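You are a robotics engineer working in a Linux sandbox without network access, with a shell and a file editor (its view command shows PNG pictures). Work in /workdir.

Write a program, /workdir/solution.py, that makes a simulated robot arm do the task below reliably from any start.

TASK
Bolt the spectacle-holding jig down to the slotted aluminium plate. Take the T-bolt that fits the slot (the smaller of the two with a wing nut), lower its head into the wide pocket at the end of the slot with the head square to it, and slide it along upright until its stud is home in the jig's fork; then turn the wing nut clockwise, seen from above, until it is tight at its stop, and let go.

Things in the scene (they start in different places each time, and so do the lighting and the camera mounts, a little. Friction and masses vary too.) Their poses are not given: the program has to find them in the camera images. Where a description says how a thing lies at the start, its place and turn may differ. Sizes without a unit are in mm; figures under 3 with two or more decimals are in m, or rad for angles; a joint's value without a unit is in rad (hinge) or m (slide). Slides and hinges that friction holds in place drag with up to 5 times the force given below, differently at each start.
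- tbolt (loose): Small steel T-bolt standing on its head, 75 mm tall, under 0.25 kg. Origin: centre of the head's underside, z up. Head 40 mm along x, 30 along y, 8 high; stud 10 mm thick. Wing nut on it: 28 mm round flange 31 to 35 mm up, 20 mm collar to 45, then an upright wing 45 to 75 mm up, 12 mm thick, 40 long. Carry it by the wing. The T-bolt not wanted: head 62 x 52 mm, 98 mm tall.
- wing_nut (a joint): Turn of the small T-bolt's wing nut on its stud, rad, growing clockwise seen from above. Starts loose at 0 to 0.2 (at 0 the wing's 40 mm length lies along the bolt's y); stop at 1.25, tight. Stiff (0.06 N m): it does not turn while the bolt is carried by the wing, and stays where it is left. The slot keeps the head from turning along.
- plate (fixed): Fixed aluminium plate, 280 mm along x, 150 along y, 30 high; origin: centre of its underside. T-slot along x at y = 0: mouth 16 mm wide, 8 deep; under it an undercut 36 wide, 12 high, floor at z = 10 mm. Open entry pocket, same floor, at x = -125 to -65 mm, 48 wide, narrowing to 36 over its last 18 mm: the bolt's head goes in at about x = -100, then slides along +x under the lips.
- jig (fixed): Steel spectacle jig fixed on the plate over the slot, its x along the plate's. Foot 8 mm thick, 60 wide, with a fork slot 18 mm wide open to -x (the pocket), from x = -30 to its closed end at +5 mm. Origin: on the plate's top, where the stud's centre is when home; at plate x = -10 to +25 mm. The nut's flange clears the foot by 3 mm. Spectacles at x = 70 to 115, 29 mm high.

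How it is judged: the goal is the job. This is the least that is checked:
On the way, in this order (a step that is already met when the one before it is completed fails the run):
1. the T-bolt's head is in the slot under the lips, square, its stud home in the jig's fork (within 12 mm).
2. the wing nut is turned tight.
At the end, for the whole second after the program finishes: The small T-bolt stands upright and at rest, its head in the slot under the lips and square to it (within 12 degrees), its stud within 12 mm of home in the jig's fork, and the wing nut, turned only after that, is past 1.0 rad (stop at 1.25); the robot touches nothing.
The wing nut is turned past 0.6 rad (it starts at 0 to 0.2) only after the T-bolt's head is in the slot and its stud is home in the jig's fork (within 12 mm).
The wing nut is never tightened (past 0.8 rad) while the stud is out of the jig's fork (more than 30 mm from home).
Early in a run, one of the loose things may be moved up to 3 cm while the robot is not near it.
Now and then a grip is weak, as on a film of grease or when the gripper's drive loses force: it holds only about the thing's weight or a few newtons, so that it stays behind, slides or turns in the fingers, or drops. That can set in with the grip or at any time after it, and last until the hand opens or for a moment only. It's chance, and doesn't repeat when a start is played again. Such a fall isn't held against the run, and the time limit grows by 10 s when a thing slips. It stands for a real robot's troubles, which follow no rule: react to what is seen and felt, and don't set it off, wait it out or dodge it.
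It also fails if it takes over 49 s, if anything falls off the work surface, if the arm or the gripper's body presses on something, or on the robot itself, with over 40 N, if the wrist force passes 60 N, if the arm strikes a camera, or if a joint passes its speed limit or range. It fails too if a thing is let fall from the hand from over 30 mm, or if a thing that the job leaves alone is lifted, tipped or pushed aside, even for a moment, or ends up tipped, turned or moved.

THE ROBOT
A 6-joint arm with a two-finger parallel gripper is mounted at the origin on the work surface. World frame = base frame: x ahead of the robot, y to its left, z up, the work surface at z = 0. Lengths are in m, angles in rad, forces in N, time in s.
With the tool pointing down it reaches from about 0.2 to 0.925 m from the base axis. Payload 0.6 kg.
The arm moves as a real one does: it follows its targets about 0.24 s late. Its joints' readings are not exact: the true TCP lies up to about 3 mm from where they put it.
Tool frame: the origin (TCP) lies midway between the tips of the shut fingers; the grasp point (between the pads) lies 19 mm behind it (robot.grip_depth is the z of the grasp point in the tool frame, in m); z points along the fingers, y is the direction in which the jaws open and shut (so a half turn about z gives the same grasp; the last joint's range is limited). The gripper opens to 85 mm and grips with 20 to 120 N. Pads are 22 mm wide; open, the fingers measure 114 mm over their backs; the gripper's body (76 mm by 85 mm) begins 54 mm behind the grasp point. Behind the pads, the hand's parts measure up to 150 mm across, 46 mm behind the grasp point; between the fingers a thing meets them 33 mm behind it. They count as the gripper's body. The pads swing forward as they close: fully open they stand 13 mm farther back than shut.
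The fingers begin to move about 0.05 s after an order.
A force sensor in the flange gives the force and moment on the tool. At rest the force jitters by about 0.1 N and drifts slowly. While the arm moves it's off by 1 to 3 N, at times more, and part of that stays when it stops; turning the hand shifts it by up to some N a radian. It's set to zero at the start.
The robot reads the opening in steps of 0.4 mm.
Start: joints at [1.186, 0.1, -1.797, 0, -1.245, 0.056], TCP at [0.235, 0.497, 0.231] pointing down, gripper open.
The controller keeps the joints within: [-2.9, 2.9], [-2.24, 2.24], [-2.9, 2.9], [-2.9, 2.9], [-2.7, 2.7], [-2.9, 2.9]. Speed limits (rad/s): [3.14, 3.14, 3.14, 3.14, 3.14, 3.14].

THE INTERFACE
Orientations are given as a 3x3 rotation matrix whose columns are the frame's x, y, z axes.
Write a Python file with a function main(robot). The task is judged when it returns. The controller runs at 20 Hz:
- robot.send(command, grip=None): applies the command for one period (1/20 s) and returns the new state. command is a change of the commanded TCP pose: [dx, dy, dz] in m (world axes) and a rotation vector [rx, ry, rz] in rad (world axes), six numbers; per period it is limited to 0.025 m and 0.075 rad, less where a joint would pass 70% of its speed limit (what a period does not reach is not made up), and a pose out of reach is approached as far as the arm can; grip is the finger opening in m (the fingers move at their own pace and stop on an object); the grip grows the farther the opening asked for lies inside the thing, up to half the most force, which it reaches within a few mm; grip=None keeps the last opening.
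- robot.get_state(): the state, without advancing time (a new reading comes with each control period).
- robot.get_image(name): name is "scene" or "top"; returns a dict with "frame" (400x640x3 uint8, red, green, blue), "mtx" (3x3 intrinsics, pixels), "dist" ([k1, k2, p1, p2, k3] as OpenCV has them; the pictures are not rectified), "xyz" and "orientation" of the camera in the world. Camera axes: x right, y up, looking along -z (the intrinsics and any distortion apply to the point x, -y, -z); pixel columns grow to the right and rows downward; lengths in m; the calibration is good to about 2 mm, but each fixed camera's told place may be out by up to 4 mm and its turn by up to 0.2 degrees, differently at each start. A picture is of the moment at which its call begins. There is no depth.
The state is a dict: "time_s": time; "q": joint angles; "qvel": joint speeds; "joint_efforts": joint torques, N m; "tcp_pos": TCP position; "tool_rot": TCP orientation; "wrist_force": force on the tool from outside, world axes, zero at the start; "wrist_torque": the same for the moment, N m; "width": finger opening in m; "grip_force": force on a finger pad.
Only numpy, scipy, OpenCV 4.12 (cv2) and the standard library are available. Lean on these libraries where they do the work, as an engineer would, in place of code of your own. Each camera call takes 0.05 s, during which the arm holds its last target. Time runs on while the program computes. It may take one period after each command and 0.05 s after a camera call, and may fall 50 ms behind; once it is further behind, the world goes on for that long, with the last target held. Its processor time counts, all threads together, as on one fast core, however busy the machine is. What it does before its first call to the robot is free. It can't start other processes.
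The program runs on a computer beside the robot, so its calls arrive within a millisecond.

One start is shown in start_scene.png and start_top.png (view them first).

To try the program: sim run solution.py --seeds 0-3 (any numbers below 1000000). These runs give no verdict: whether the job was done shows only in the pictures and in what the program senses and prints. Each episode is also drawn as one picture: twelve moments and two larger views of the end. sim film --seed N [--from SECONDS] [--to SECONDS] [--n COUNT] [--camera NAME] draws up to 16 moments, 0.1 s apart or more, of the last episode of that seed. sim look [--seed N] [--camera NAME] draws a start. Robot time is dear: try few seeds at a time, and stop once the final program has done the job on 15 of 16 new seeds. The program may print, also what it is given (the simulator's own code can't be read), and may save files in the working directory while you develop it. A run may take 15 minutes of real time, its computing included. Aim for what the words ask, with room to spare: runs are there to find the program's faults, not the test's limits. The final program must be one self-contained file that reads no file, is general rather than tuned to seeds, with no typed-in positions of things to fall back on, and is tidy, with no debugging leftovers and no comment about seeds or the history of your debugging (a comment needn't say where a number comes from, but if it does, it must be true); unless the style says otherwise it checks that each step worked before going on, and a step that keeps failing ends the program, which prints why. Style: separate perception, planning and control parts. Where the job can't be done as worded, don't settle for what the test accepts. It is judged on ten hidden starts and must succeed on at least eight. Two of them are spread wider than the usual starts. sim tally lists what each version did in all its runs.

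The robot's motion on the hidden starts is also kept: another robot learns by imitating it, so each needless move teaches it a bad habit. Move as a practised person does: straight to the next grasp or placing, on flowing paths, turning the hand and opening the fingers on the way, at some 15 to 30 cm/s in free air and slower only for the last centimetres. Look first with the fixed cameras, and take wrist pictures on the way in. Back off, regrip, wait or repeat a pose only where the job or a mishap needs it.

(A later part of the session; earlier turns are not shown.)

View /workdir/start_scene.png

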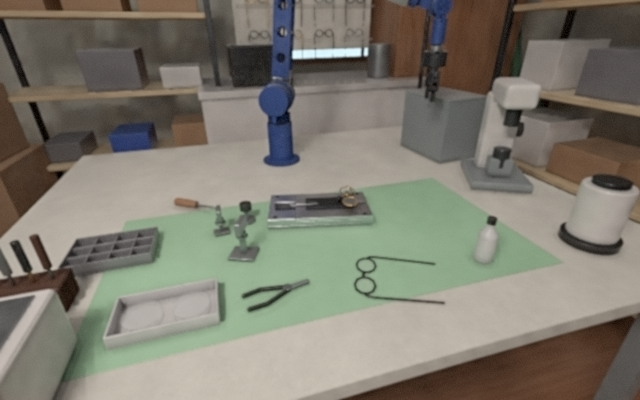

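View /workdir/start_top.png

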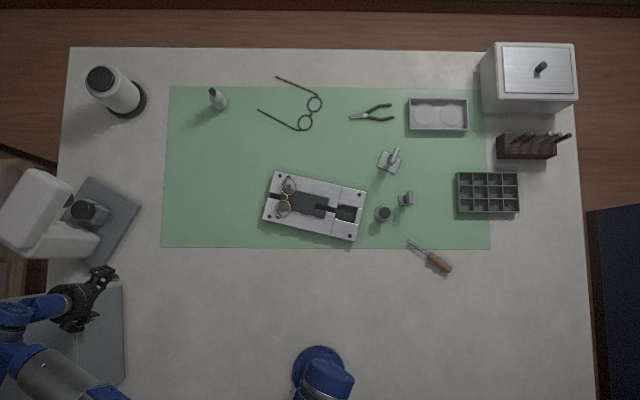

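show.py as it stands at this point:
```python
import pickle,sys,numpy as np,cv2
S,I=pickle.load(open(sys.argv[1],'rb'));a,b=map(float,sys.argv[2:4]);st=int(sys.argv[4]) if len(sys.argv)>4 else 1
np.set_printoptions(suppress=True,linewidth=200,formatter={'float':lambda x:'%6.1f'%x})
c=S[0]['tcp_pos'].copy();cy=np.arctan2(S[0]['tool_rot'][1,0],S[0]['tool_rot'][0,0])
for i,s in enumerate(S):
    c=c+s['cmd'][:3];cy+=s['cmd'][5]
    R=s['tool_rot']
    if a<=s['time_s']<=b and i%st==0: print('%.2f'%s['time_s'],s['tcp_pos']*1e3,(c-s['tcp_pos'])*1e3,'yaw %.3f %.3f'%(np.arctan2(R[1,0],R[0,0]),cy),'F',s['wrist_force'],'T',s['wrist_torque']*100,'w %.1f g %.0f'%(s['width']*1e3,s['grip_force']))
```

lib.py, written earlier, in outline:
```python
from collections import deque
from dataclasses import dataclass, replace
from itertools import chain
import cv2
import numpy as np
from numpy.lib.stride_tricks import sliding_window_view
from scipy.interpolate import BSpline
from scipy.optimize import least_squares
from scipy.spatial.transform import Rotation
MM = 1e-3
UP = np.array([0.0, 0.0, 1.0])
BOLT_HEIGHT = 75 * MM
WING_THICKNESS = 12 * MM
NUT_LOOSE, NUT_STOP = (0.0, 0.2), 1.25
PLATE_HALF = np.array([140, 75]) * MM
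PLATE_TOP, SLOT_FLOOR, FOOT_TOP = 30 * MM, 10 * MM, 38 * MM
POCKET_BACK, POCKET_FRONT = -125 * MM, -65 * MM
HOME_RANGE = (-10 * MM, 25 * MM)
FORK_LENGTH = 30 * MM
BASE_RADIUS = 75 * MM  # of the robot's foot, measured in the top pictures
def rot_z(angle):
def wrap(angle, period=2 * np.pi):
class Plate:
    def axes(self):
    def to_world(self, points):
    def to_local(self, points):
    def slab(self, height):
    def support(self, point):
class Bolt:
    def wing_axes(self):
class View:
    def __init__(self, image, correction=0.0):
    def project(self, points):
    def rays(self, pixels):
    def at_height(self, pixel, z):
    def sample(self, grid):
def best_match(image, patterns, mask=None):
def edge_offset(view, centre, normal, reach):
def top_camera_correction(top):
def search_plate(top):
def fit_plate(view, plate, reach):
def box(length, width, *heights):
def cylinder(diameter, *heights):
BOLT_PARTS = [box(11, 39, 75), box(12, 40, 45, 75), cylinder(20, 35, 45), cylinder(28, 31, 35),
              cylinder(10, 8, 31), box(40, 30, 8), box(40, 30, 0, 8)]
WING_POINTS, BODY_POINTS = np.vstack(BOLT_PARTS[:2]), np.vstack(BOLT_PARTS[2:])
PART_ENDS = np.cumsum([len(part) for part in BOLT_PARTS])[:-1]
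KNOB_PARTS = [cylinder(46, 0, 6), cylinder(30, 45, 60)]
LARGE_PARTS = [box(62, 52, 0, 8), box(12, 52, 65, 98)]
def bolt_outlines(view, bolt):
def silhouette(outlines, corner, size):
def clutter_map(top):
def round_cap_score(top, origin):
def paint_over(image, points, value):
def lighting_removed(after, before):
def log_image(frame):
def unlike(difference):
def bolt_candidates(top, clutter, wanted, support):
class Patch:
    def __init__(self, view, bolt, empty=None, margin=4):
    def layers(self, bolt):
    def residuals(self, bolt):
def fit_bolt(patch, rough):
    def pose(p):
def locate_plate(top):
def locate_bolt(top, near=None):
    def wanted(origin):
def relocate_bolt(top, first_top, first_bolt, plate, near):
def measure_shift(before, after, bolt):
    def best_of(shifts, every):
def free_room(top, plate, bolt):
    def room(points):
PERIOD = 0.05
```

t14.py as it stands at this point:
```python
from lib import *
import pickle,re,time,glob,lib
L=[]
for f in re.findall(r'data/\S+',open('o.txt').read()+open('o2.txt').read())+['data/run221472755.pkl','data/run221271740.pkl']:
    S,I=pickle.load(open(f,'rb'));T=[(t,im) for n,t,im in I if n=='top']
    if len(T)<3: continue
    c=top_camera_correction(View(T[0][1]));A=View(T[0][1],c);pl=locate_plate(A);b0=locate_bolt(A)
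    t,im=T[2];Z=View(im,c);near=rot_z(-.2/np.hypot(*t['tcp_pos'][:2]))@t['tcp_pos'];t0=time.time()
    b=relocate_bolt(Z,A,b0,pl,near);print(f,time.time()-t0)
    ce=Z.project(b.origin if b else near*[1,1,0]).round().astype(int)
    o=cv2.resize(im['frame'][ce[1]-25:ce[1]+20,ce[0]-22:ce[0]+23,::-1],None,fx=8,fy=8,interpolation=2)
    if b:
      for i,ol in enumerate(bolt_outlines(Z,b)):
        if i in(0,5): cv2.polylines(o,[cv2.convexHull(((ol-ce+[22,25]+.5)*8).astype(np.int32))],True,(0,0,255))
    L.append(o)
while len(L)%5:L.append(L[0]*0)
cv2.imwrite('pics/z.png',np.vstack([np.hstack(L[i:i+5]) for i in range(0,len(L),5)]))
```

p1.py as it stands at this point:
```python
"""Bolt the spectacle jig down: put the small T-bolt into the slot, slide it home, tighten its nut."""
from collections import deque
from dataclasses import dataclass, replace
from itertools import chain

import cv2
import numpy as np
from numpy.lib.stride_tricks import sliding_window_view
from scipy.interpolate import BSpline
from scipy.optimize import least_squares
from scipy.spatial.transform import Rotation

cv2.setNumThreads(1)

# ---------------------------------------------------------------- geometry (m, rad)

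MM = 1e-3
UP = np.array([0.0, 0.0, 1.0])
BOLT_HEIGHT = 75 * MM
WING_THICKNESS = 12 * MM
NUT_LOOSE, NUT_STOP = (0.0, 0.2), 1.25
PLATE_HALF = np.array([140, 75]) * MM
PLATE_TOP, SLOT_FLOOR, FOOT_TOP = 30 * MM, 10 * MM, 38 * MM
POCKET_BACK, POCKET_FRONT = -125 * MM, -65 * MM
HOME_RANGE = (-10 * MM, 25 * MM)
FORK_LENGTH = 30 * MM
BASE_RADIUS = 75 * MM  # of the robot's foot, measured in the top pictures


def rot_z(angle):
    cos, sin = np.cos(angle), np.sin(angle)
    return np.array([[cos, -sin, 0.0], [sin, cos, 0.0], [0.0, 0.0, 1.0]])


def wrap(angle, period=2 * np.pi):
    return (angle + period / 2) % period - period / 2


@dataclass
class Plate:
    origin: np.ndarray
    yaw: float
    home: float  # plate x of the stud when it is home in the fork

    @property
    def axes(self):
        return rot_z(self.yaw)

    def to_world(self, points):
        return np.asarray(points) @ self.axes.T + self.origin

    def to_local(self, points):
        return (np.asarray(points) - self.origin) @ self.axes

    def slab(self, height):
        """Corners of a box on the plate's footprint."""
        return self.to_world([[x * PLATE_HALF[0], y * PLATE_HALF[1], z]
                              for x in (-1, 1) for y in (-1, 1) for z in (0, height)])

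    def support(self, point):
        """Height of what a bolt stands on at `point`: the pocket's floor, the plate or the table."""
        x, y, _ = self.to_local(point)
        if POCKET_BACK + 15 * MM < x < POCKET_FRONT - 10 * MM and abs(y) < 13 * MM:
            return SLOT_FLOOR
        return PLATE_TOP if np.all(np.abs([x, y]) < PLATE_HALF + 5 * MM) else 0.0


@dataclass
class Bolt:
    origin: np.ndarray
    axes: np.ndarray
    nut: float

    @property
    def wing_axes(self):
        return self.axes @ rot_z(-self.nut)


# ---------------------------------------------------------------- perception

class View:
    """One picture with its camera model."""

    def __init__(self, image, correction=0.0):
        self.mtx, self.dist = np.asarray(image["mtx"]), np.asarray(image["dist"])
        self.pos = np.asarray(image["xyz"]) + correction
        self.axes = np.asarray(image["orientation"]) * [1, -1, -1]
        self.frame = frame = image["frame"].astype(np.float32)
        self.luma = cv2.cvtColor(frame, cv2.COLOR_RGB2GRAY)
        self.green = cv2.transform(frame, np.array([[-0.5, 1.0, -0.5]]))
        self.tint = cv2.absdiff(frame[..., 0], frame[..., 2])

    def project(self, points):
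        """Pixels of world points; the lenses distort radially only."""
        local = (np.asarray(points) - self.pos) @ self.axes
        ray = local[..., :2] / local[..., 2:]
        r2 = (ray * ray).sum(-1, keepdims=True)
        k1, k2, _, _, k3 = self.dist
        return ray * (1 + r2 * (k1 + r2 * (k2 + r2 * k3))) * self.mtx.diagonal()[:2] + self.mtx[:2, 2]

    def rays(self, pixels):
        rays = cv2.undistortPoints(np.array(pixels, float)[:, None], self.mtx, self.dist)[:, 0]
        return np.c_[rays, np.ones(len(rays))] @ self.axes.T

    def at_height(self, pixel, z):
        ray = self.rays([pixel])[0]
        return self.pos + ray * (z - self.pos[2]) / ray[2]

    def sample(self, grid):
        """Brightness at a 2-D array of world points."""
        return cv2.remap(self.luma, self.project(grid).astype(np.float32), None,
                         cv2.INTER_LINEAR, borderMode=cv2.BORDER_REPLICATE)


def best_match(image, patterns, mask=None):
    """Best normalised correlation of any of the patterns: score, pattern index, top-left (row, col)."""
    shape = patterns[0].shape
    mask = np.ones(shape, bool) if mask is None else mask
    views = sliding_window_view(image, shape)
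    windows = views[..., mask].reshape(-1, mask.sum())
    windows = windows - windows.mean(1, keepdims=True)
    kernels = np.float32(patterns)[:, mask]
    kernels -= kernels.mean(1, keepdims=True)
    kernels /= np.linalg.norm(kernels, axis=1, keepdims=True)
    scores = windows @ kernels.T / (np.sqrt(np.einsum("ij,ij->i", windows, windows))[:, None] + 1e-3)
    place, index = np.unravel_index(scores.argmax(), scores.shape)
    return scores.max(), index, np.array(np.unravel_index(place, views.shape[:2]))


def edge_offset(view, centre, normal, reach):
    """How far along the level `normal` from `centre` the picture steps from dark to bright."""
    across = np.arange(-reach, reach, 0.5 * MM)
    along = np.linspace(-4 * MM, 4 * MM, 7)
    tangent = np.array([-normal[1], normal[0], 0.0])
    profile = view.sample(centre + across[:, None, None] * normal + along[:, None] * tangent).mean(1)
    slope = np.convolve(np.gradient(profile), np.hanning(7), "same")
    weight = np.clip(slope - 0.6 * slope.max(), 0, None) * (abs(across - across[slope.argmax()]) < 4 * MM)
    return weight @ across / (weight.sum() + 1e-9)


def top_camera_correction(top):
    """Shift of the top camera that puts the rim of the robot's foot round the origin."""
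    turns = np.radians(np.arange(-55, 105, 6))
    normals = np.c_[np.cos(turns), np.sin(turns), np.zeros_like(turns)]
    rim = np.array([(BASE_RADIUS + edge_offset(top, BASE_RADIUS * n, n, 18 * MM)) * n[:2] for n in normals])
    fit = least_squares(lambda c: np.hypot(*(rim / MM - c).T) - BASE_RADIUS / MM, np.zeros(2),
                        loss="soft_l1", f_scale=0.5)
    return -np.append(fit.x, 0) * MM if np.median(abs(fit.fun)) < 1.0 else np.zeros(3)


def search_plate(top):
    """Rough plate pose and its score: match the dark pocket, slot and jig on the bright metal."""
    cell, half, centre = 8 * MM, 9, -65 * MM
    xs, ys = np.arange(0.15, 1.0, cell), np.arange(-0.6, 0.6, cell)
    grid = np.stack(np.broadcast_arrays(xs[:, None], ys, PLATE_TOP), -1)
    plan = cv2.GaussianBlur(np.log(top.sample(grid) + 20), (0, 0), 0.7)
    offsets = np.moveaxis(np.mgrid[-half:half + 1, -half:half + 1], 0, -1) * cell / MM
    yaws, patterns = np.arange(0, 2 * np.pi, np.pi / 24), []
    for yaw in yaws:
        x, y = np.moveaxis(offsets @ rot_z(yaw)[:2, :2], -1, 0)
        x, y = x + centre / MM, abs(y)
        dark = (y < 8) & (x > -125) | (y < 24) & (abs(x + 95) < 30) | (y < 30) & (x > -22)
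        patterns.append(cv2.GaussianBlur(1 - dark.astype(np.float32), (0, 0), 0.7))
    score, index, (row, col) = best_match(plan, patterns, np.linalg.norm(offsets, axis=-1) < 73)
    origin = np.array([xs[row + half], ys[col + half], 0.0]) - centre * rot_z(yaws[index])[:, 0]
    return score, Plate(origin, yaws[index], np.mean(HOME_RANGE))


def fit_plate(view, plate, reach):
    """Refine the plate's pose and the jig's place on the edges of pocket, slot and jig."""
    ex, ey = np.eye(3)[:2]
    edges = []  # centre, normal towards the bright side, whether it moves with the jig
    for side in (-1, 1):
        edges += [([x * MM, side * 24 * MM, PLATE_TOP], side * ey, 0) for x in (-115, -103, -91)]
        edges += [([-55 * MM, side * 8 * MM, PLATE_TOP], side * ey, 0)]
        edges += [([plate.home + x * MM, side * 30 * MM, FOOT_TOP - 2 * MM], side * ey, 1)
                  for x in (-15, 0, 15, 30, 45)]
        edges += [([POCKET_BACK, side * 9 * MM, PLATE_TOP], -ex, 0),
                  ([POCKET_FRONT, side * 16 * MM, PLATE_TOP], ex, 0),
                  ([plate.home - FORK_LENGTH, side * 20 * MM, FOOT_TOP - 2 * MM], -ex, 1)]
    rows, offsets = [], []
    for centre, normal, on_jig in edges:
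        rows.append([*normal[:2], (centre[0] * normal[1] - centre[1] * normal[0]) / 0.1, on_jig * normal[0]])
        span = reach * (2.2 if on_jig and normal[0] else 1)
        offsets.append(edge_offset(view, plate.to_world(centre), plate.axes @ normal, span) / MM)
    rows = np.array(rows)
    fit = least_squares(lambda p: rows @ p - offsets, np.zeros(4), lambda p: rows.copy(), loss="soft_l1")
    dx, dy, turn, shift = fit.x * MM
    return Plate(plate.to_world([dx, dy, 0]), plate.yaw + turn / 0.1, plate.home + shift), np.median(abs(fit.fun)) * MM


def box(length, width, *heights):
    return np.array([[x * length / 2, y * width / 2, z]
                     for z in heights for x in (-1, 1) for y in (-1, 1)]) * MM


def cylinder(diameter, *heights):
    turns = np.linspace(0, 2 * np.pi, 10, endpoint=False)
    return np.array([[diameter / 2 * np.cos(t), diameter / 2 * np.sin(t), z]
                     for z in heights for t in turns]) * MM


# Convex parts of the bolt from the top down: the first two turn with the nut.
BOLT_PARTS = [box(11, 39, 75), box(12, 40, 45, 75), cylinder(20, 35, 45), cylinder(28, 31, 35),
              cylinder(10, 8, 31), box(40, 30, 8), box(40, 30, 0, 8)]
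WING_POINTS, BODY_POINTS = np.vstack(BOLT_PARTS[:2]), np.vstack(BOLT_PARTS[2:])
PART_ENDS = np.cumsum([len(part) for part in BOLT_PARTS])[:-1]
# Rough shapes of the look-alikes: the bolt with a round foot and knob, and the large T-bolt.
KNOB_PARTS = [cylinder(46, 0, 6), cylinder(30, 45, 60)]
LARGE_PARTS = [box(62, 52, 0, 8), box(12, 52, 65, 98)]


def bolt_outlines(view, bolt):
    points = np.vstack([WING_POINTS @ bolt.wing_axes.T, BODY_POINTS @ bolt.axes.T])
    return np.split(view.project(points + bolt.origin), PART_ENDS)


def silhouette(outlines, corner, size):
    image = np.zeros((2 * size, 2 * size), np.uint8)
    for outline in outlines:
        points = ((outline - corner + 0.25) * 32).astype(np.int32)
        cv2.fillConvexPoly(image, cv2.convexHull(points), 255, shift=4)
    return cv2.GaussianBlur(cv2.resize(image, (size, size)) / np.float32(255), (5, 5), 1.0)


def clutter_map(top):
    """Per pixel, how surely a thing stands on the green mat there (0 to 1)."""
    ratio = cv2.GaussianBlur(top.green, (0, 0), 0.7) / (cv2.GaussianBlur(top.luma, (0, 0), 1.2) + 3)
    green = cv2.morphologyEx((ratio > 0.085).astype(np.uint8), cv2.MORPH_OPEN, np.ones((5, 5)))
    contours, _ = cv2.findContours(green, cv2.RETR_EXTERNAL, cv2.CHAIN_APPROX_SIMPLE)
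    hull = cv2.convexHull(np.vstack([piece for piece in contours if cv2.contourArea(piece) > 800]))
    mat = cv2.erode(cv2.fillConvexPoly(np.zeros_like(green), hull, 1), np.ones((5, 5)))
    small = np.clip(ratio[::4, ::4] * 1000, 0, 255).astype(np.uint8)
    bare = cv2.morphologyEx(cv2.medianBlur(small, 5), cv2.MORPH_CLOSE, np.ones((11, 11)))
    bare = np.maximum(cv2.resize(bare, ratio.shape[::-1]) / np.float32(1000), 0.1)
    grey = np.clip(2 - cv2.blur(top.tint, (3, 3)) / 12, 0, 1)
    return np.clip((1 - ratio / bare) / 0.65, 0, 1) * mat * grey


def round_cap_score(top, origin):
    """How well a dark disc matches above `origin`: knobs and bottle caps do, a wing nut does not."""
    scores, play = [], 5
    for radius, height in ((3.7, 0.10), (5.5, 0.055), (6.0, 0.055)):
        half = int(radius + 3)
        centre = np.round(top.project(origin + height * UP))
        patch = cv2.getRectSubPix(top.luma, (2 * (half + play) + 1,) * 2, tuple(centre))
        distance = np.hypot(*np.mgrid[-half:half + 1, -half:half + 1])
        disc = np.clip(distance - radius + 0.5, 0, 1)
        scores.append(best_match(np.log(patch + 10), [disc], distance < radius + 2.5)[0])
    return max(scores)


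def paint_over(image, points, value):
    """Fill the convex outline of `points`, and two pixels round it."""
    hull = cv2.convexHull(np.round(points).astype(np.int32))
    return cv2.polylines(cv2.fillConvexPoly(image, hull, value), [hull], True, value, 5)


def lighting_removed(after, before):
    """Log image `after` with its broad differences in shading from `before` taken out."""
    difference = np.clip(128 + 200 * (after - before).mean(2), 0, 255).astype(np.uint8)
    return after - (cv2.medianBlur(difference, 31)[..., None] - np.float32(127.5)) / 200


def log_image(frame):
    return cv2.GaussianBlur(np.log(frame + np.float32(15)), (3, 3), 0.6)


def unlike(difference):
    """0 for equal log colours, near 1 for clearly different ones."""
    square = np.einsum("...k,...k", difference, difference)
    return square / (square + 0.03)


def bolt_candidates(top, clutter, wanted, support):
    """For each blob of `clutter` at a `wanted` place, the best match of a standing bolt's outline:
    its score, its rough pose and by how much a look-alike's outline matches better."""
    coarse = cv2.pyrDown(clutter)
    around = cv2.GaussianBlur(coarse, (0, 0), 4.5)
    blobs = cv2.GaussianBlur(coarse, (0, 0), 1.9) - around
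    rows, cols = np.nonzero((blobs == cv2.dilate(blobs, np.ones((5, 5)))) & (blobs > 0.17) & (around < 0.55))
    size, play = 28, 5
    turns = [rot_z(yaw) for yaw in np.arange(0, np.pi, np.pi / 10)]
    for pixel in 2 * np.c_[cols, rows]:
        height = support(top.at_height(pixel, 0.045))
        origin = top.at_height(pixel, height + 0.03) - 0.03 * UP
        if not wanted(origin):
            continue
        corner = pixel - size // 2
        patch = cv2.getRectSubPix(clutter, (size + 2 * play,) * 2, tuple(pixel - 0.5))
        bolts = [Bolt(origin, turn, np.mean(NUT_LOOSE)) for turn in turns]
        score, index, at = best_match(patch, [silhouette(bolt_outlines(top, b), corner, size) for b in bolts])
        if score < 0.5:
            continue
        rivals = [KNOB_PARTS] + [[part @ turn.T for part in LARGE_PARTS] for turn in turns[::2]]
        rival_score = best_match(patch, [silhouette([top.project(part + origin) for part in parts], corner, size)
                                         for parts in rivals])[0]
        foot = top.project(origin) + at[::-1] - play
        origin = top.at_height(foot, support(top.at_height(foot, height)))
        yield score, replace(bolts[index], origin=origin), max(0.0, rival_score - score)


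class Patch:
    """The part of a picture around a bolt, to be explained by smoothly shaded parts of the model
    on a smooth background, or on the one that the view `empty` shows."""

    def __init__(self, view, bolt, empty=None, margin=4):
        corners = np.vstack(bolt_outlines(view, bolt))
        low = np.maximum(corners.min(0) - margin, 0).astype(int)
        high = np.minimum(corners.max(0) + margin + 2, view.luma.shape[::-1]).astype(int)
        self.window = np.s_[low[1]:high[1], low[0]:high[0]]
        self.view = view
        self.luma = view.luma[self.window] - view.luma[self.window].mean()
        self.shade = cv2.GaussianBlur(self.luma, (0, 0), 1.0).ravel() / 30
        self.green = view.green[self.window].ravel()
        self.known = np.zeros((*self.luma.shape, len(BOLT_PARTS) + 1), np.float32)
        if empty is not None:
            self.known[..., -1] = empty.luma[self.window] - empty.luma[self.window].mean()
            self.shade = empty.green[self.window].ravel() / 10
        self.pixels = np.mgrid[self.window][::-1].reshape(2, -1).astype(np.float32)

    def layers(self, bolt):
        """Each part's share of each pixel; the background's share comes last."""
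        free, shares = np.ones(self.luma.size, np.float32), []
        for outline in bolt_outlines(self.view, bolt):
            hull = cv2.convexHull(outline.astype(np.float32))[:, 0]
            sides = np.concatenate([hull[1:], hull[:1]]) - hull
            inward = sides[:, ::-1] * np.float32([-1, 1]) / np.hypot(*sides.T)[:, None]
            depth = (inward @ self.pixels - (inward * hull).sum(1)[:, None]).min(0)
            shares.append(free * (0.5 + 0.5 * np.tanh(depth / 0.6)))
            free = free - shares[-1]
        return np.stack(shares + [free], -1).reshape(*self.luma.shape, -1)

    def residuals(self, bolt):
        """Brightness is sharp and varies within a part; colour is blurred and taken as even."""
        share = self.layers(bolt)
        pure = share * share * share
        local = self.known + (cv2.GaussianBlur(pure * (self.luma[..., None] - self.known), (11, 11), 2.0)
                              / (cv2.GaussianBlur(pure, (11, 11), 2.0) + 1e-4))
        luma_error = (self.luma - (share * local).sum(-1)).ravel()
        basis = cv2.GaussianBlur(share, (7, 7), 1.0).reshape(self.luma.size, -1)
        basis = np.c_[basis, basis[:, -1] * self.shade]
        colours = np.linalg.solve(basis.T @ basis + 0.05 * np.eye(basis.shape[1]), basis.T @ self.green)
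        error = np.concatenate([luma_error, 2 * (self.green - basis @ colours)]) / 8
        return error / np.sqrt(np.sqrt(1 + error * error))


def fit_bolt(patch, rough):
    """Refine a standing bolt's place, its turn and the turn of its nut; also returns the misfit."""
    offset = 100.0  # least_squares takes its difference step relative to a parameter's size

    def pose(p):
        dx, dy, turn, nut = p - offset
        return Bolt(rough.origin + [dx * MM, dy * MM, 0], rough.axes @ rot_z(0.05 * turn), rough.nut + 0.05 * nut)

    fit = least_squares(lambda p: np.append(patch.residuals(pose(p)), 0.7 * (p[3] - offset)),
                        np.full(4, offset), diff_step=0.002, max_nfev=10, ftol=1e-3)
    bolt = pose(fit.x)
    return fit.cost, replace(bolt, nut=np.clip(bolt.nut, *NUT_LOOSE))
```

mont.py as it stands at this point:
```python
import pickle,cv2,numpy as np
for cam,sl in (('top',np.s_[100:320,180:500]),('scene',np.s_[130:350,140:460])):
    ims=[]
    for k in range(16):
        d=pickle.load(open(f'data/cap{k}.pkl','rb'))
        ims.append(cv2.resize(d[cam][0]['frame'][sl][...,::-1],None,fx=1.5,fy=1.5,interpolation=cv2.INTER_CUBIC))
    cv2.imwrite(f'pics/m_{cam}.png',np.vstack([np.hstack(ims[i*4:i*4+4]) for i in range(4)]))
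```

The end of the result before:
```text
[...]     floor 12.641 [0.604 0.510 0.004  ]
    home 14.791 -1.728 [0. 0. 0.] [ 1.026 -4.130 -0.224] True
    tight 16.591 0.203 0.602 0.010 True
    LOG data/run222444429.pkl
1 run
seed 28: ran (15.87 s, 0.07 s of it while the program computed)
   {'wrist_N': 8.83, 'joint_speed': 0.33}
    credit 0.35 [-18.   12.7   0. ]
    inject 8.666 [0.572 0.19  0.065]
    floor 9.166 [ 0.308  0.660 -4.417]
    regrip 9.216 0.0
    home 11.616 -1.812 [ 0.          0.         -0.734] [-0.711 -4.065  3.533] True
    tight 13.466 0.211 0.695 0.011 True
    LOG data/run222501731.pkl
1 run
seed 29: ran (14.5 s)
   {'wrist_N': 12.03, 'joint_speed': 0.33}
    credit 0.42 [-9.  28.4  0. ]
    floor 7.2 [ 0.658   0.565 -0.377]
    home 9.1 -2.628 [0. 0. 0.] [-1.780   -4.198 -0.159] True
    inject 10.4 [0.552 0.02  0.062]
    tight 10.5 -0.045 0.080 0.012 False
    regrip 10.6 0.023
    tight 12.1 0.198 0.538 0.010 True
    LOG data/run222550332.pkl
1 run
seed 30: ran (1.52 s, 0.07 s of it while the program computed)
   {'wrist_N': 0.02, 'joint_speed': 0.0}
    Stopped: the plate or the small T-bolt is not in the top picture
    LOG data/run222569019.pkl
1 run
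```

```bash
cd /workdir; python3 show.py data/run222444429.pkl 6.3 7.4; cat > t15.py <<'E'
from lib import *
import pickle,sys
S,I=pickle.load(open(sys.argv[1],'rb'));v=View(I[0][2]);print(top_camera_correction(v));sc,pl=search_plate(v);print(sc,pl)
for r in (.012,.007,.005): pl,e=fit_plate(v,pl,r);print(e)
print(locate_bolt(v))
print([(s,b.origin,l) for s,b,l in bolt_candidates(v,clutter_map(v),lambda o:True,lambda o:0.)])
sl=np.s_[60:280,150:520]
cv2.imwrite('pics/z.png',cv2.resize(np.vstack([I[0][2]['frame'][sl][...,::-1],cv2.cvtColor((clutter_map(v)[sl]*255).astype('uint8'),8)]),None,fx=3,fy=3,interpolation=2))
E
python3 t15.py data/run222569019.pkl
```

View /workdir/pics/z.png

```text
6.34 [ 576.1   77.2   93.5] [  -0.8    1.4  -13.0] yaw 0.039 0.040 F [  -0.8    0.3   -0.0] T [   0.3    0.2   -0.1] w 19.9 g 0
6.39 [ 575.9   77.7   90.7] [  -0.7    1.0  -12.4] yaw 0.039 0.040 F [  -0.3    0.2   -0.1] T [   0.4   -0.7    0.8] w 19.9 g 0
6.44 [ 575.9   77.9   88.1] [  -0.6    0.7  -12.1] yaw 0.039 0.040 F [   0.1    0.7    0.6] T [  -0.0   -0.1    0.2] w 19.9 g 0
6.49 [ 575.8   78.1   85.6] [  -0.6    0.5  -11.8] yaw 0.039 0.040 F [  -0.2    0.7    0.1] T [   0.2   -1.0    0.1] w 14.0 g 0
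6.54 [ 576.8   78.9   84.7] [  -1.6   -0.2  -13.2] yaw 0.039 0.040 F [  -2.4    3.8   22.2] T [  86.7   42.9    2.0] w 6.6 g 12
6.59 [ 578.3   79.3   84.7] [  -3.1   -0.7    1.1] yaw 0.040 0.040 F [  -5.3   -1.3   24.4] T [ -30.3   92.8   -0.6] w 0.7 g 12
6.64 [ 578.8   79.3   84.7] [  -3.6   -0.6    1.1] yaw 0.040 0.040 F [  -5.2    1.2   25.3] T [  12.5   99.9   -0.0] w 0.4 g 12
6.69 [ 579.0   79.3   84.8] [  -3.7   -0.7    0.9] yaw 0.040 0.040 F [  -1.8    1.0   17.6] T [   5.1   32.5   -0.2] w 5.9 g 9
6.74 [ 578.9   79.4   85.0] [  -3.7   -0.8    0.8] yaw 0.040 0.040 F [  -0.6    3.2    9.1] T [  33.7   -0.4    0.4] w 13.6 g 5
6.79 [ 578.5   79.4   85.2] [  -3.3   -0.8    0.5] yaw 0.040 0.040 F [   0.2    2.3    3.7] T [  16.6   -6.1    1.4] w 21.0 g 2
6.84 [ 577.5   79.2   85.2] [  -2.3   -0.6    0.5] yaw 0.040 0.040 F [  -0.0    1.8    3.3] T [  14.6   -9.5    0.9] w 28.3 g 2
6.89 [ 576.9   79.1   85.3] [  -1.7   -0.5   -0.3] yaw 0.040 0.040 F [  -0.0    1.3    1.9] T [  13.5   -9.1    0.2] w 29.8 g 1
6.94 [ 576.4   79.0   85.4] [  -1.2   -0.4   -2.6] yaw 0.040 0.040 F [  -0.1    1.1    2.0] T [  11.5   -9.3    1.5] w 29.8 g 1
6.99 [ 576.1   79.0   85.4] [  -0.9   -0.3   -5.6] yaw 0.040 0.040 F [  -0.3    1.2    2.5] T [  12.7  -11.1    1.6] w 30.2 g 1
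7.04 [ 576.0   79.0   85.3] [  -0.8   -0.3   -8.5] yaw 0.040 0.040 F [   0.5    1.6    3.7] T [  14.3  -11.9   -0.1] w 30.2 g 2
7.09 [ 576.4   79.1   85.1] [  -1.2   -0.4  -11.3] yaw 0.040 0.040 F [  -0.1    1.4    6.7] T [  15.8  -14.7    1.4] w 30.2 g 3
7.14 [ 577.4   79.4   84.7] [  -2.1   -0.7  -14.0] yaw 0.040 0.040 F [   0.5    2.6   13.6] T [  20.5  -15.9    1.0] w 30.2 g 7
7.19 [ 578.4   79.7   84.3] [  -1.1   -0.4    3.4] yaw 0.040 0.040 F [  -1.3    3.0   22.5] T [  20.3   18.6   -0.5] w 30.2 g 11
7.24 [ 579.1   80.1   84.2] [  -1.7   -0.7    3.5] yaw 0.040 0.040 F [  -3.0    3.1   23.2] T [  14.7   47.8   -4.0] w 30.2 g 12
7.29 [ 579.0   80.2   84.6] [  -1.6   -0.8    3.1] yaw 0.041 0.040 F [  -1.6    2.5   15.1] T [  13.6   29.7   -1.6] w 30.2 g 7
7.34 [ 578.4   80.1   84.8] [  -1.0   -0.7    2.9] yaw 0.041 0.040 F [  -0.7    2.0    8.2] T [  14.1    3.3    0.4] w 30.2 g 4
7.39 [ 577.7   79.9   85.1] [  -0.4   -0.6    2.6] yaw 0.041 0.040 F [   0.2    1.6    3.7] T [  13.9   -6.9    1.4] w 30.2 g 2
[ 0.00333666  0.00188176 -0.        ]
0.9372218 Plate(origin=array([0.4855158 , 0.11244392, 0.        ]), yaw=np.float64(1.7016960206944711), home=np.float64(0.007500000000000001))
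0.0004235687814893834
0.0005365437044630172
0.0005047438582340363
cand 0.71 0.03 [ 0.47 -0.16  0.  ]
None
[(np.float32(0.9531989), array([0.78562686, 0.31238274, 0.        ]), 0.0), (np.float32(0.6143048), array([ 0.75640817, -0.11036787,  0.        ]), 0.0), (np.float32(0.6313922), array([ 0.55395065, -0.24386754,  0.        ]), 0.0), (np.float32(0.9354771), array([ 0.47333675, -0.15788863,  0.        ]), np.float32(0.03206408))]
```

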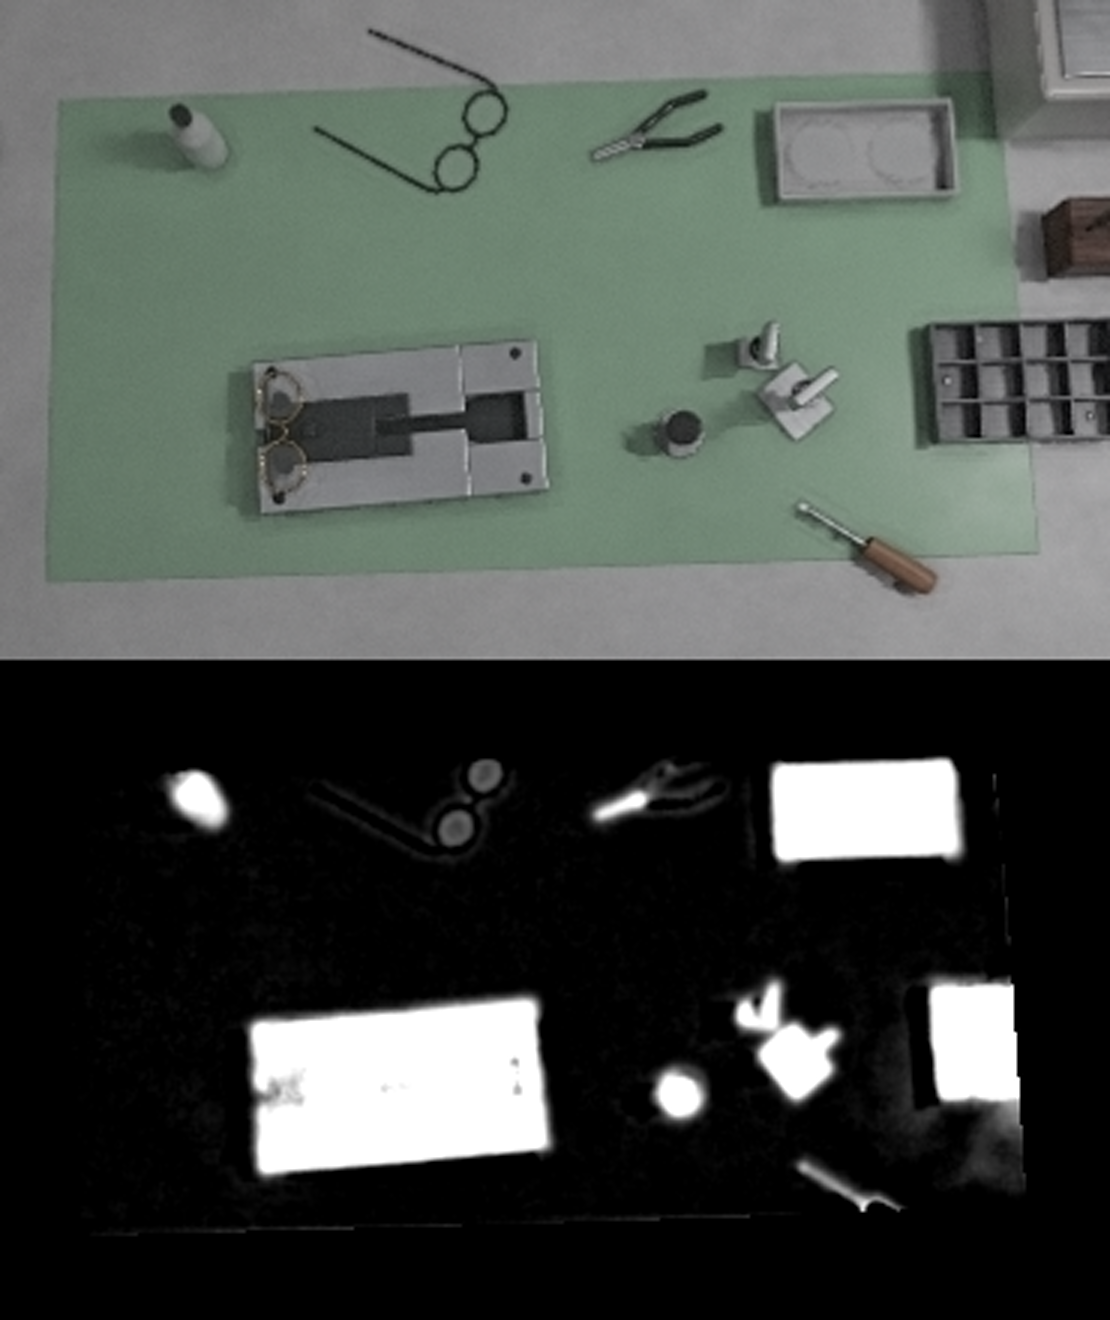

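```bash
cd /workdir; python3 - <<'E'
def sub(a,b,new):
    global s
    i=s.index(a); j=s.index(b,i) if b else len(s); s=s[:i]+new+s[j:]
def rep(a,b):
    global s
    assert a in s,a
    s=s.replace(a,b)
s=open('p1.py').read()
sub('def best_match','def edge_offset','''def best_match(image, patterns, masks):
    """Best normalised correlation of any of the patterns, each within its mask (or all within one):
    the score, the pattern's index and its top-left (row, column). Does the work of
    cv2.matchTemplate for a whole stack of small patterns, in a fraction of its time."""
    views = sliding_window_view(image - image.mean(), patterns[0].shape)
    windows = views.reshape(-1, patterns[0].size)
    kernels = np.float32(patterns).reshape(len(patterns), -1)
    masks = np.float32(masks).reshape(-1, patterns[0].size)
    areas = masks.sum(1)
    kernels = masks * (kernels - ((kernels * masks).sum(1) / areas)[:, None])
    kernels /= np.linalg.norm(kernels, axis=1, keepdims=True)
    spread = (windows * windows) @ masks.T - (windows @ masks.T) ** 2 / areas
    scores = windows @ kernels.T / np.sqrt(np.maximum(spread, 0.1))
    place, index = np.unravel_index(scores.argmax(), scores.shape)
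    return scores.max(), index, np.array(np.unravel_index(place, views.shape[:2]))


''')
rep('def bolt_candidates','''def match_outlines(patch, shapes, corner, size):
    """Best match of the silhouettes, each with only a thin ring round it so that neighbours stay out."""
    patterns = [silhouette(outlines, corner, size) for outlines in shapes]
    ring = cv2.getStructuringElement(cv2.MORPH_ELLIPSE, (7, 7))
    return best_match(patch, patterns, [cv2.dilate(pattern, ring) > 0.4 for pattern in patterns])


def bolt_candidates''')
rep("best_match(patch, [silhouette(bolt_outlines(top, b), corner, size) for b in bolts])","match_outlines(patch, [bolt_outlines(top, bolt) for bolt in bolts], corner, size)")
sub("        rival_score =","        foot =","""        rival_score = match_outlines(patch, [[top.project(part + origin) for part in parts] for parts in rivals],
                                     corner, size)[0]
""")
rep("size, play = 28, 5","size, play = 32, 5")
open('p1.py','w').write(s)
E
cat p1.py p2.py > lib.py; python3 t15.py data/run222569019.pkl; python3 t14.py | grep reloc; time sim look --seed 100 --camera top; ls pics
```

```text
[ 0.00333666  0.00188176 -0.        ]
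0.9374096 Plate(origin=array([0.4855158 , 0.11244392, 0.        ]), yaw=np.float64(1.7016960206944711), home=np.float64(0.007500000000000001))
0.0004235687814893834
0.0005365437044630172
0.0005047438582340363
cand 0.78 0.0 [ 0.55 -0.24  0.  ]
cand 0.78 0.06 [ 0.47 -0.16  0.  ]
Bolt(origin=array([ 0.55364188, -0.24355205,  0.        ]), axes=array([[ 0.09555382, -0.99542427,  0.        ],
       [ 0.99542427,  0.09555382,  0.        ],
       [ 0.        ,  0.        ,  1.        ]]), nut=np.float64(0.12561936298489657))
[(np.float32(0.9240576), array([0.78562686, 0.31238274, 0.        ]), 0.0), (np.float32(0.5050545), array([ 0.75640817, -0.11036787,  0.        ]), 0.0), (np.float32(0.7829961), array([ 0.55395065, -0.24386754,  0.        ]), 0.0), (np.float32(0.89323485), array([ 0.47333675, -0.15788863,  0.        ]), np.float32(0.056921005))]
relocate 0.95410025 [ 0.59290041 -0.24803061  0.        ]
relocate 0.96312666 [ 0.56734174 -0.02419779  0.        ]
relocate 0.8486868 [ 0.51018322 -0.13248661  0.03      ]
relocate 0.806015 [0.52002809 0.08654378 0.01      ]
relocate 0.9302031 [ 0.58669547 -0.17024388  0.        ]
relocate 0.79406476 [0.57712388 0.07688927 0.01      ]
relocate 0.9670056 [ 0.47638913 -0.10711737  0.        ]
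relocate 0.74720484 [0.60678907 0.05813788 0.01      ]
relocate 0.9235374 [ 0.61931394 -0.33962174  0.        ]
relocate 0.9631089 [ 0.46142483 -0.20236986  0.        ]
picture: /workdir/pics/look_1.png
film_17_0.png
film_21_0.png
film_21_1.png
film_21_2.png
film_21_3.png
film_29_10.png
film_29_11.png
film_29_4.png
film_29_5.png
film_29_6.png
film_29_7.png
film_29_8.png
film_29_9.png
film_41_10.png
film_41_11.png
film_41_12.png
film_41_13.png
film_41_14.png
film_41_15.png
film_41_4.png
film_41_5.png
film_41_6.png
film_41_7.png
film_41_8.png
film_41_9.png
film_53_15.png
film_53_16.png
film_53_17.png
film_53_18.png
film_53_19.png
film_53_20.png
film_53_21.png
film_53_22.png
film_53_23.png
film_53_24.png
film_53_25.png
film_53_26.png
film_54_22.png
film_55_4.png
film_56_6.png
film_57_9.png
film_58_10.png
film_59_12.png
film_63_13.png
film_63_14.png
film_63_15.png
film_63_16.png
film_64_27.png
film_65_9.png
film_66_10.png
film_67_14.png
film_68_28.png
film_69_29.png
look_1.png
m_scene.png
m_top.png
part_0_15.png
z.png
z2.png

real	0m6.398s
user	0m0.069s
sys	0m0.021s
```

```bash
cd /workdir; python3 -c "
import cv2;print(cv2.imread('pics/look_1.png').shape)"; mkdir -p looks; for k in $(seq 100 199); do f=$(sim look --seed $k --camera top | grep -o '/workdir.*png'); mv $f looks/$k.png; done; ls looks | wc -l; sim tally | tail
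```

```text
(400, 640, 3)
100
version 13, devi.py: 1 runs, on seeds 12; peak wrist force 12 N, highest fall 1 mm, largest shift of a thing to be left alone 0 mm
version 14, devi.py: 4 runs, on seeds 13-16; peak wrist force 26 N, highest fall 39 mm, largest shift of a thing to be left alone 0 mm
version 15, devi1.py: 1 runs, on seeds 27; peak wrist force 9 N, highest fall 0 mm, largest shift of a thing to be left alone 0 mm
version 16, devi2.py: 1 runs, on seeds 9; peak wrist force 4 N, highest fall 15 mm, largest shift of a thing to be left alone 0 mm
version 17, devi3.py: 1 runs, on seeds 10; peak wrist force 30 N, highest fall 18 mm, largest shift of a thing to be left alone 0 mm
version 18, devi4.py: 1 runs, on seeds 14; peak wrist force 26 N, highest fall 20 mm, largest shift of a thing to be left alone 0 mm
version 19, devi5.py: 1 runs, on seeds 28; peak wrist force 9 N, highest fall 0 mm, largest shift of a thing to be left alone 0 mm
version 20, devi6.py: 1 runs, on seeds 29; peak wrist force 12 N, highest fall 0 mm, largest shift of a thing to be left alone 0 mm
version 21, devi7.py: 1 runs, on seeds 30; peak wrist force 0 N, highest fall 0 mm, largest shift of a thing to be left alone 0 mm
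The program as it stands hasn't run.
```

```bash
cd /workdir; sim tally | head -12; python3 - <<'E'
s=open('p1.py').read()
a='''    coarse = cv2.pyrDown(clutter)
'''
assert a in s
s=s.replace(a,'''    bulky = cv2.morphologyEx((clutter > 0.4).astype(np.uint8), cv2.MORPH_OPEN, disc(17))
    clutter = clutter * (1 - cv2.dilate(bulky, disc(7)))
'''+a).replace('''    ring = cv2.getStructuringElement(cv2.MORPH_ELLIPSE, (7, 7))
''','').replace("cv2.dilate(pattern, ring)","cv2.dilate(pattern, disc(7))").replace('def paint_over','''def disc(diameter):
    return cv2.getStructuringElement(cv2.MORPH_ELLIPSE, (diameter, diameter))


def paint_over''').replace(" & (around < 0.55)","").replace('''    around = cv2.GaussianBlur(coarse, (0, 0), 4.5)
''','').replace("1.9) - around","1.9) - cv2.GaussianBlur(coarse, (0, 0), 4.5)")
s=s.replace("radius + 2.5)[0])","radius + 2.5)[0])").replace("        disc = np.clip(distance","        cap = np.clip(distance").replace("[disc], distance","[cap], distance")
open('p1.py','w').write(s)
E
cat p1.py p2.py > lib.py; cat > t16.py <<'E'
from lib import *
import pickle,glob,lib,time
from multiprocessing import Pool
lib.print=lambda *a:None
C=[pickle.load(open(f'data/cap{k}.pkl','rb'))['top'][0] for k in range(16)]
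nom=dict(C[0]);nom['xyz']=np.mean([c['xyz'] for c in C],0);nom['orientation']=Rotation.from_matrix([c['orientation'] for c in C]).mean().as_matrix()
V=[('c%d'%k,c) for k,c in enumerate(C)]+[('s30',pickle.load(open('data/run222569019.pkl','rb'))[1][0][2])]+[(str(k),dict(nom,frame=cv2.imread(f'looks/{k}.png')[...,::-1].copy())) for k in range(100,200)]
def one(a):
    k,im=a;v=View(im);R=[]
    for s,b,l in bolt_candidates(v,clutter_map(v),lambda o:True,lambda o:0.):
        c=round_cap_score(v,b.origin);R.append((s-2*l-1.5*max(0,c-.73),s,l,c,b))
    R.sort(key=lambda r:-r[0]);b=R[0][4];R=[R[0]]+[r for r in R if np.linalg.norm(r[4].origin-b.origin)>.02]
    sc,pl=search_plate(v)
    for r in (.012,.007,.005): pl,e=fit_plate(v,pl,r)
    b=fit_bolt(Patch(v,b),b)[1]
    ce=v.project(b.origin+.03*UP).round().astype(int)
    o=cv2.resize(im['frame'][ce[1]-24:ce[1]+24,ce[0]-24:ce[0]+24,::-1],None,fx=3,fy=3,interpolation=2)
    for i,ol in enumerate(bolt_outlines(v,b)):
        if i in(0,5): cv2.polylines(o,[cv2.convexHull(((ol-ce+24.5)*3).astype(np.int32))],True,(0,0,255))
    cv2.putText(o,k,(2,12),0,.4,(0,255,255))
    return k,R[:2],sc,e,pl,b,o
with Pool(4) as p: O=p.map(one,V)
f=lambda r:'%.2f (%.2f %.2f %.2f) %s'%(*r[:4],r[4].origin[:2].round(2))
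for k,R,*_ in sorted(O,key=lambda o:o[1][0][0]-o[1][1][0])[:14]:print(k,f(R[0]),'|',f(R[1]))
print('min best',sorted(round(float(o[1][0][0]),2) for o in O)[:8],'plate',sorted(round(float(o[2]),2) for o in O)[:5],max(o[3] for o in O))
P=np.array([[*o[4].origin[:2],o[4].yaw,o[4].home,*o[5].origin[:2]] for o in O]);print(P.min(0).round(3),P.max(0).round(3))
L=[o[6] for o in O]
cv2.imwrite('pics/z.png',np.vstack([np.hstack(L[i:i+13]) for i in range(0,117,13)]))
E
OMP_NUM_THREADS=1 python3 t16.py; python3 t14.py | grep reloc
```

View /workdir/pics/z.png

```text
versions 1-9: 55 runs
version 10, devi.py: 1 runs, on seeds 6; peak wrist force 14 N, highest fall 47 mm, largest shift of a thing to be left alone 0 mm
version 11, devi.py: 1 runs, on seeds 9; peak wrist force 28 N, highest fall 14 mm, largest shift of a thing to be left alone 2 mm
version 12, devi.py: 1 runs, on seeds 10; peak wrist force 29 N, highest fall 18 mm, largest shift of a thing to be left alone 0 mm
version 13, devi.py: 1 runs, on seeds 12; peak wrist force 12 N, highest fall 1 mm, largest shift of a thing to be left alone 0 mm
version 14, devi.py: 4 runs, on seeds 13-16; peak wrist force 26 N, highest fall 39 mm, largest shift of a thing to be left alone 0 mm
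version 15, devi1.py: 1 runs, on seeds 27; peak wrist force 9 N, highest fall 0 mm, largest shift of a thing to be left alone 0 mm
version 16, devi2.py: 1 runs, on seeds 9; peak wrist force 4 N, highest fall 15 mm, largest shift of a thing to be left alone 0 mm
version 17, devi3.py: 1 runs, on seeds 10; peak wrist force 30 N, highest fall 18 mm, largest shift of a thing to be left alone 0 mm
version 18, devi4.py: 1 runs, on seeds 14; peak wrist force 26 N, highest fall 20 mm, largest shift of a thing to be left alone 0 mm
version 19, devi5.py: 1 runs, on seeds 28; peak wrist force 9 N, highest fall 0 mm, largest shift of a thing to be left alone 0 mm
version 20, devi6.py: 1 runs, on seeds 29; peak wrist force 12 N, highest fall 0 mm, largest shift of a thing to be left alone 0 mm
197 0.58 (0.58 0.00 0.48) [ 0.41 -0.36] | 0.55 (0.83 0.04 0.87) [ 0.59 -0.26]
177 0.66 (0.87 0.00 0.87) [0.81 0.28] | 0.59 (0.59 0.00 0.38) [ 0.7  -0.16]
180 0.78 (0.78 0.00 0.54) [ 0.36 -0.25] | 0.69 (0.69 0.00 0.43) [0.78 0.02]
134 0.80 (0.80 0.00 0.54) [ 0.54 -0.31] | 0.67 (0.67 0.00 0.42) [ 0.54 -0.09]
140 0.93 (0.93 0.00 0.49) [ 0.62 -0.21] | 0.80 (0.86 0.00 0.77) [0.78 0.35]
114 0.98 (0.98 0.00 0.54) [ 0.39 -0.23] | 0.84 (0.88 0.00 0.76) [0.79 0.36]
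c15 0.80 (0.80 0.00 0.49) [ 0.5  -0.28] | 0.66 (0.92 0.00 0.90) [0.78 0.33]
122 0.90 (0.90 0.00 0.67) [ 0.58 -0.18] | 0.74 (0.76 0.01 0.45) [0.81 0.36]
s30 0.81 (0.81 0.00 0.56) [ 0.55 -0.24] | 0.65 (0.92 0.00 0.91) [0.79 0.31]
115 0.93 (0.93 0.00 0.58) [ 0.57 -0.26] | 0.77 (0.86 0.00 0.79) [0.79 0.33]
c2 0.95 (0.95 0.00 0.64) [ 0.4  -0.18] | 0.78 (0.78 0.00 0.53) [0.81 0.35]
138 0.74 (0.74 0.00 0.58) [ 0.37 -0.22] | 0.57 (0.57 0.00 0.49) [ 0.78 -0.11]
102 0.83 (0.83 0.00 0.39) [ 0.56 -0.32] | 0.65 (0.88 0.07 0.79) [ 0.62 -0.16]
139 0.91 (0.91 0.00 0.70) [ 0.49 -0.26] | 0.73 (0.90 0.00 0.84) [0.78 0.32]
min best [0.58, 0.66, 0.74, 0.78, 0.8, 0.8, 0.8, 0.81] plate [0.86, 0.87, 0.87, 0.87, 0.88] 0.0020920715932120286
[ 0.419 -0.336  1.274 -0.012  0.353 -0.457] [0.691 0.271 4.368 0.024 0.813 0.274]
relocate 0.95410025 [ 0.59290041 -0.24803061  0.        ]
relocate 0.96312666 [ 0.56734174 -0.02419779  0.        ]
relocate 0.8486868 [ 0.51018322 -0.13248661  0.03      ]
relocate 0.806015 [0.52002809 0.08654378 0.01      ]
relocate 0.9302031 [ 0.58669547 -0.17024388  0.        ]
relocate 0.5680587 [0.53466426 0.09759111 0.03      ]
relocate 0.9670056 [ 0.47638913 -0.10711737  0.        ]
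relocate 0.74720484 [0.60678907 0.05813788 0.01      ]
relocate 0.9235374 [ 0.61931394 -0.33962174  0.        ]
relocate 0.9631089 [ 0.46142483 -0.20236986  0.        ]
```

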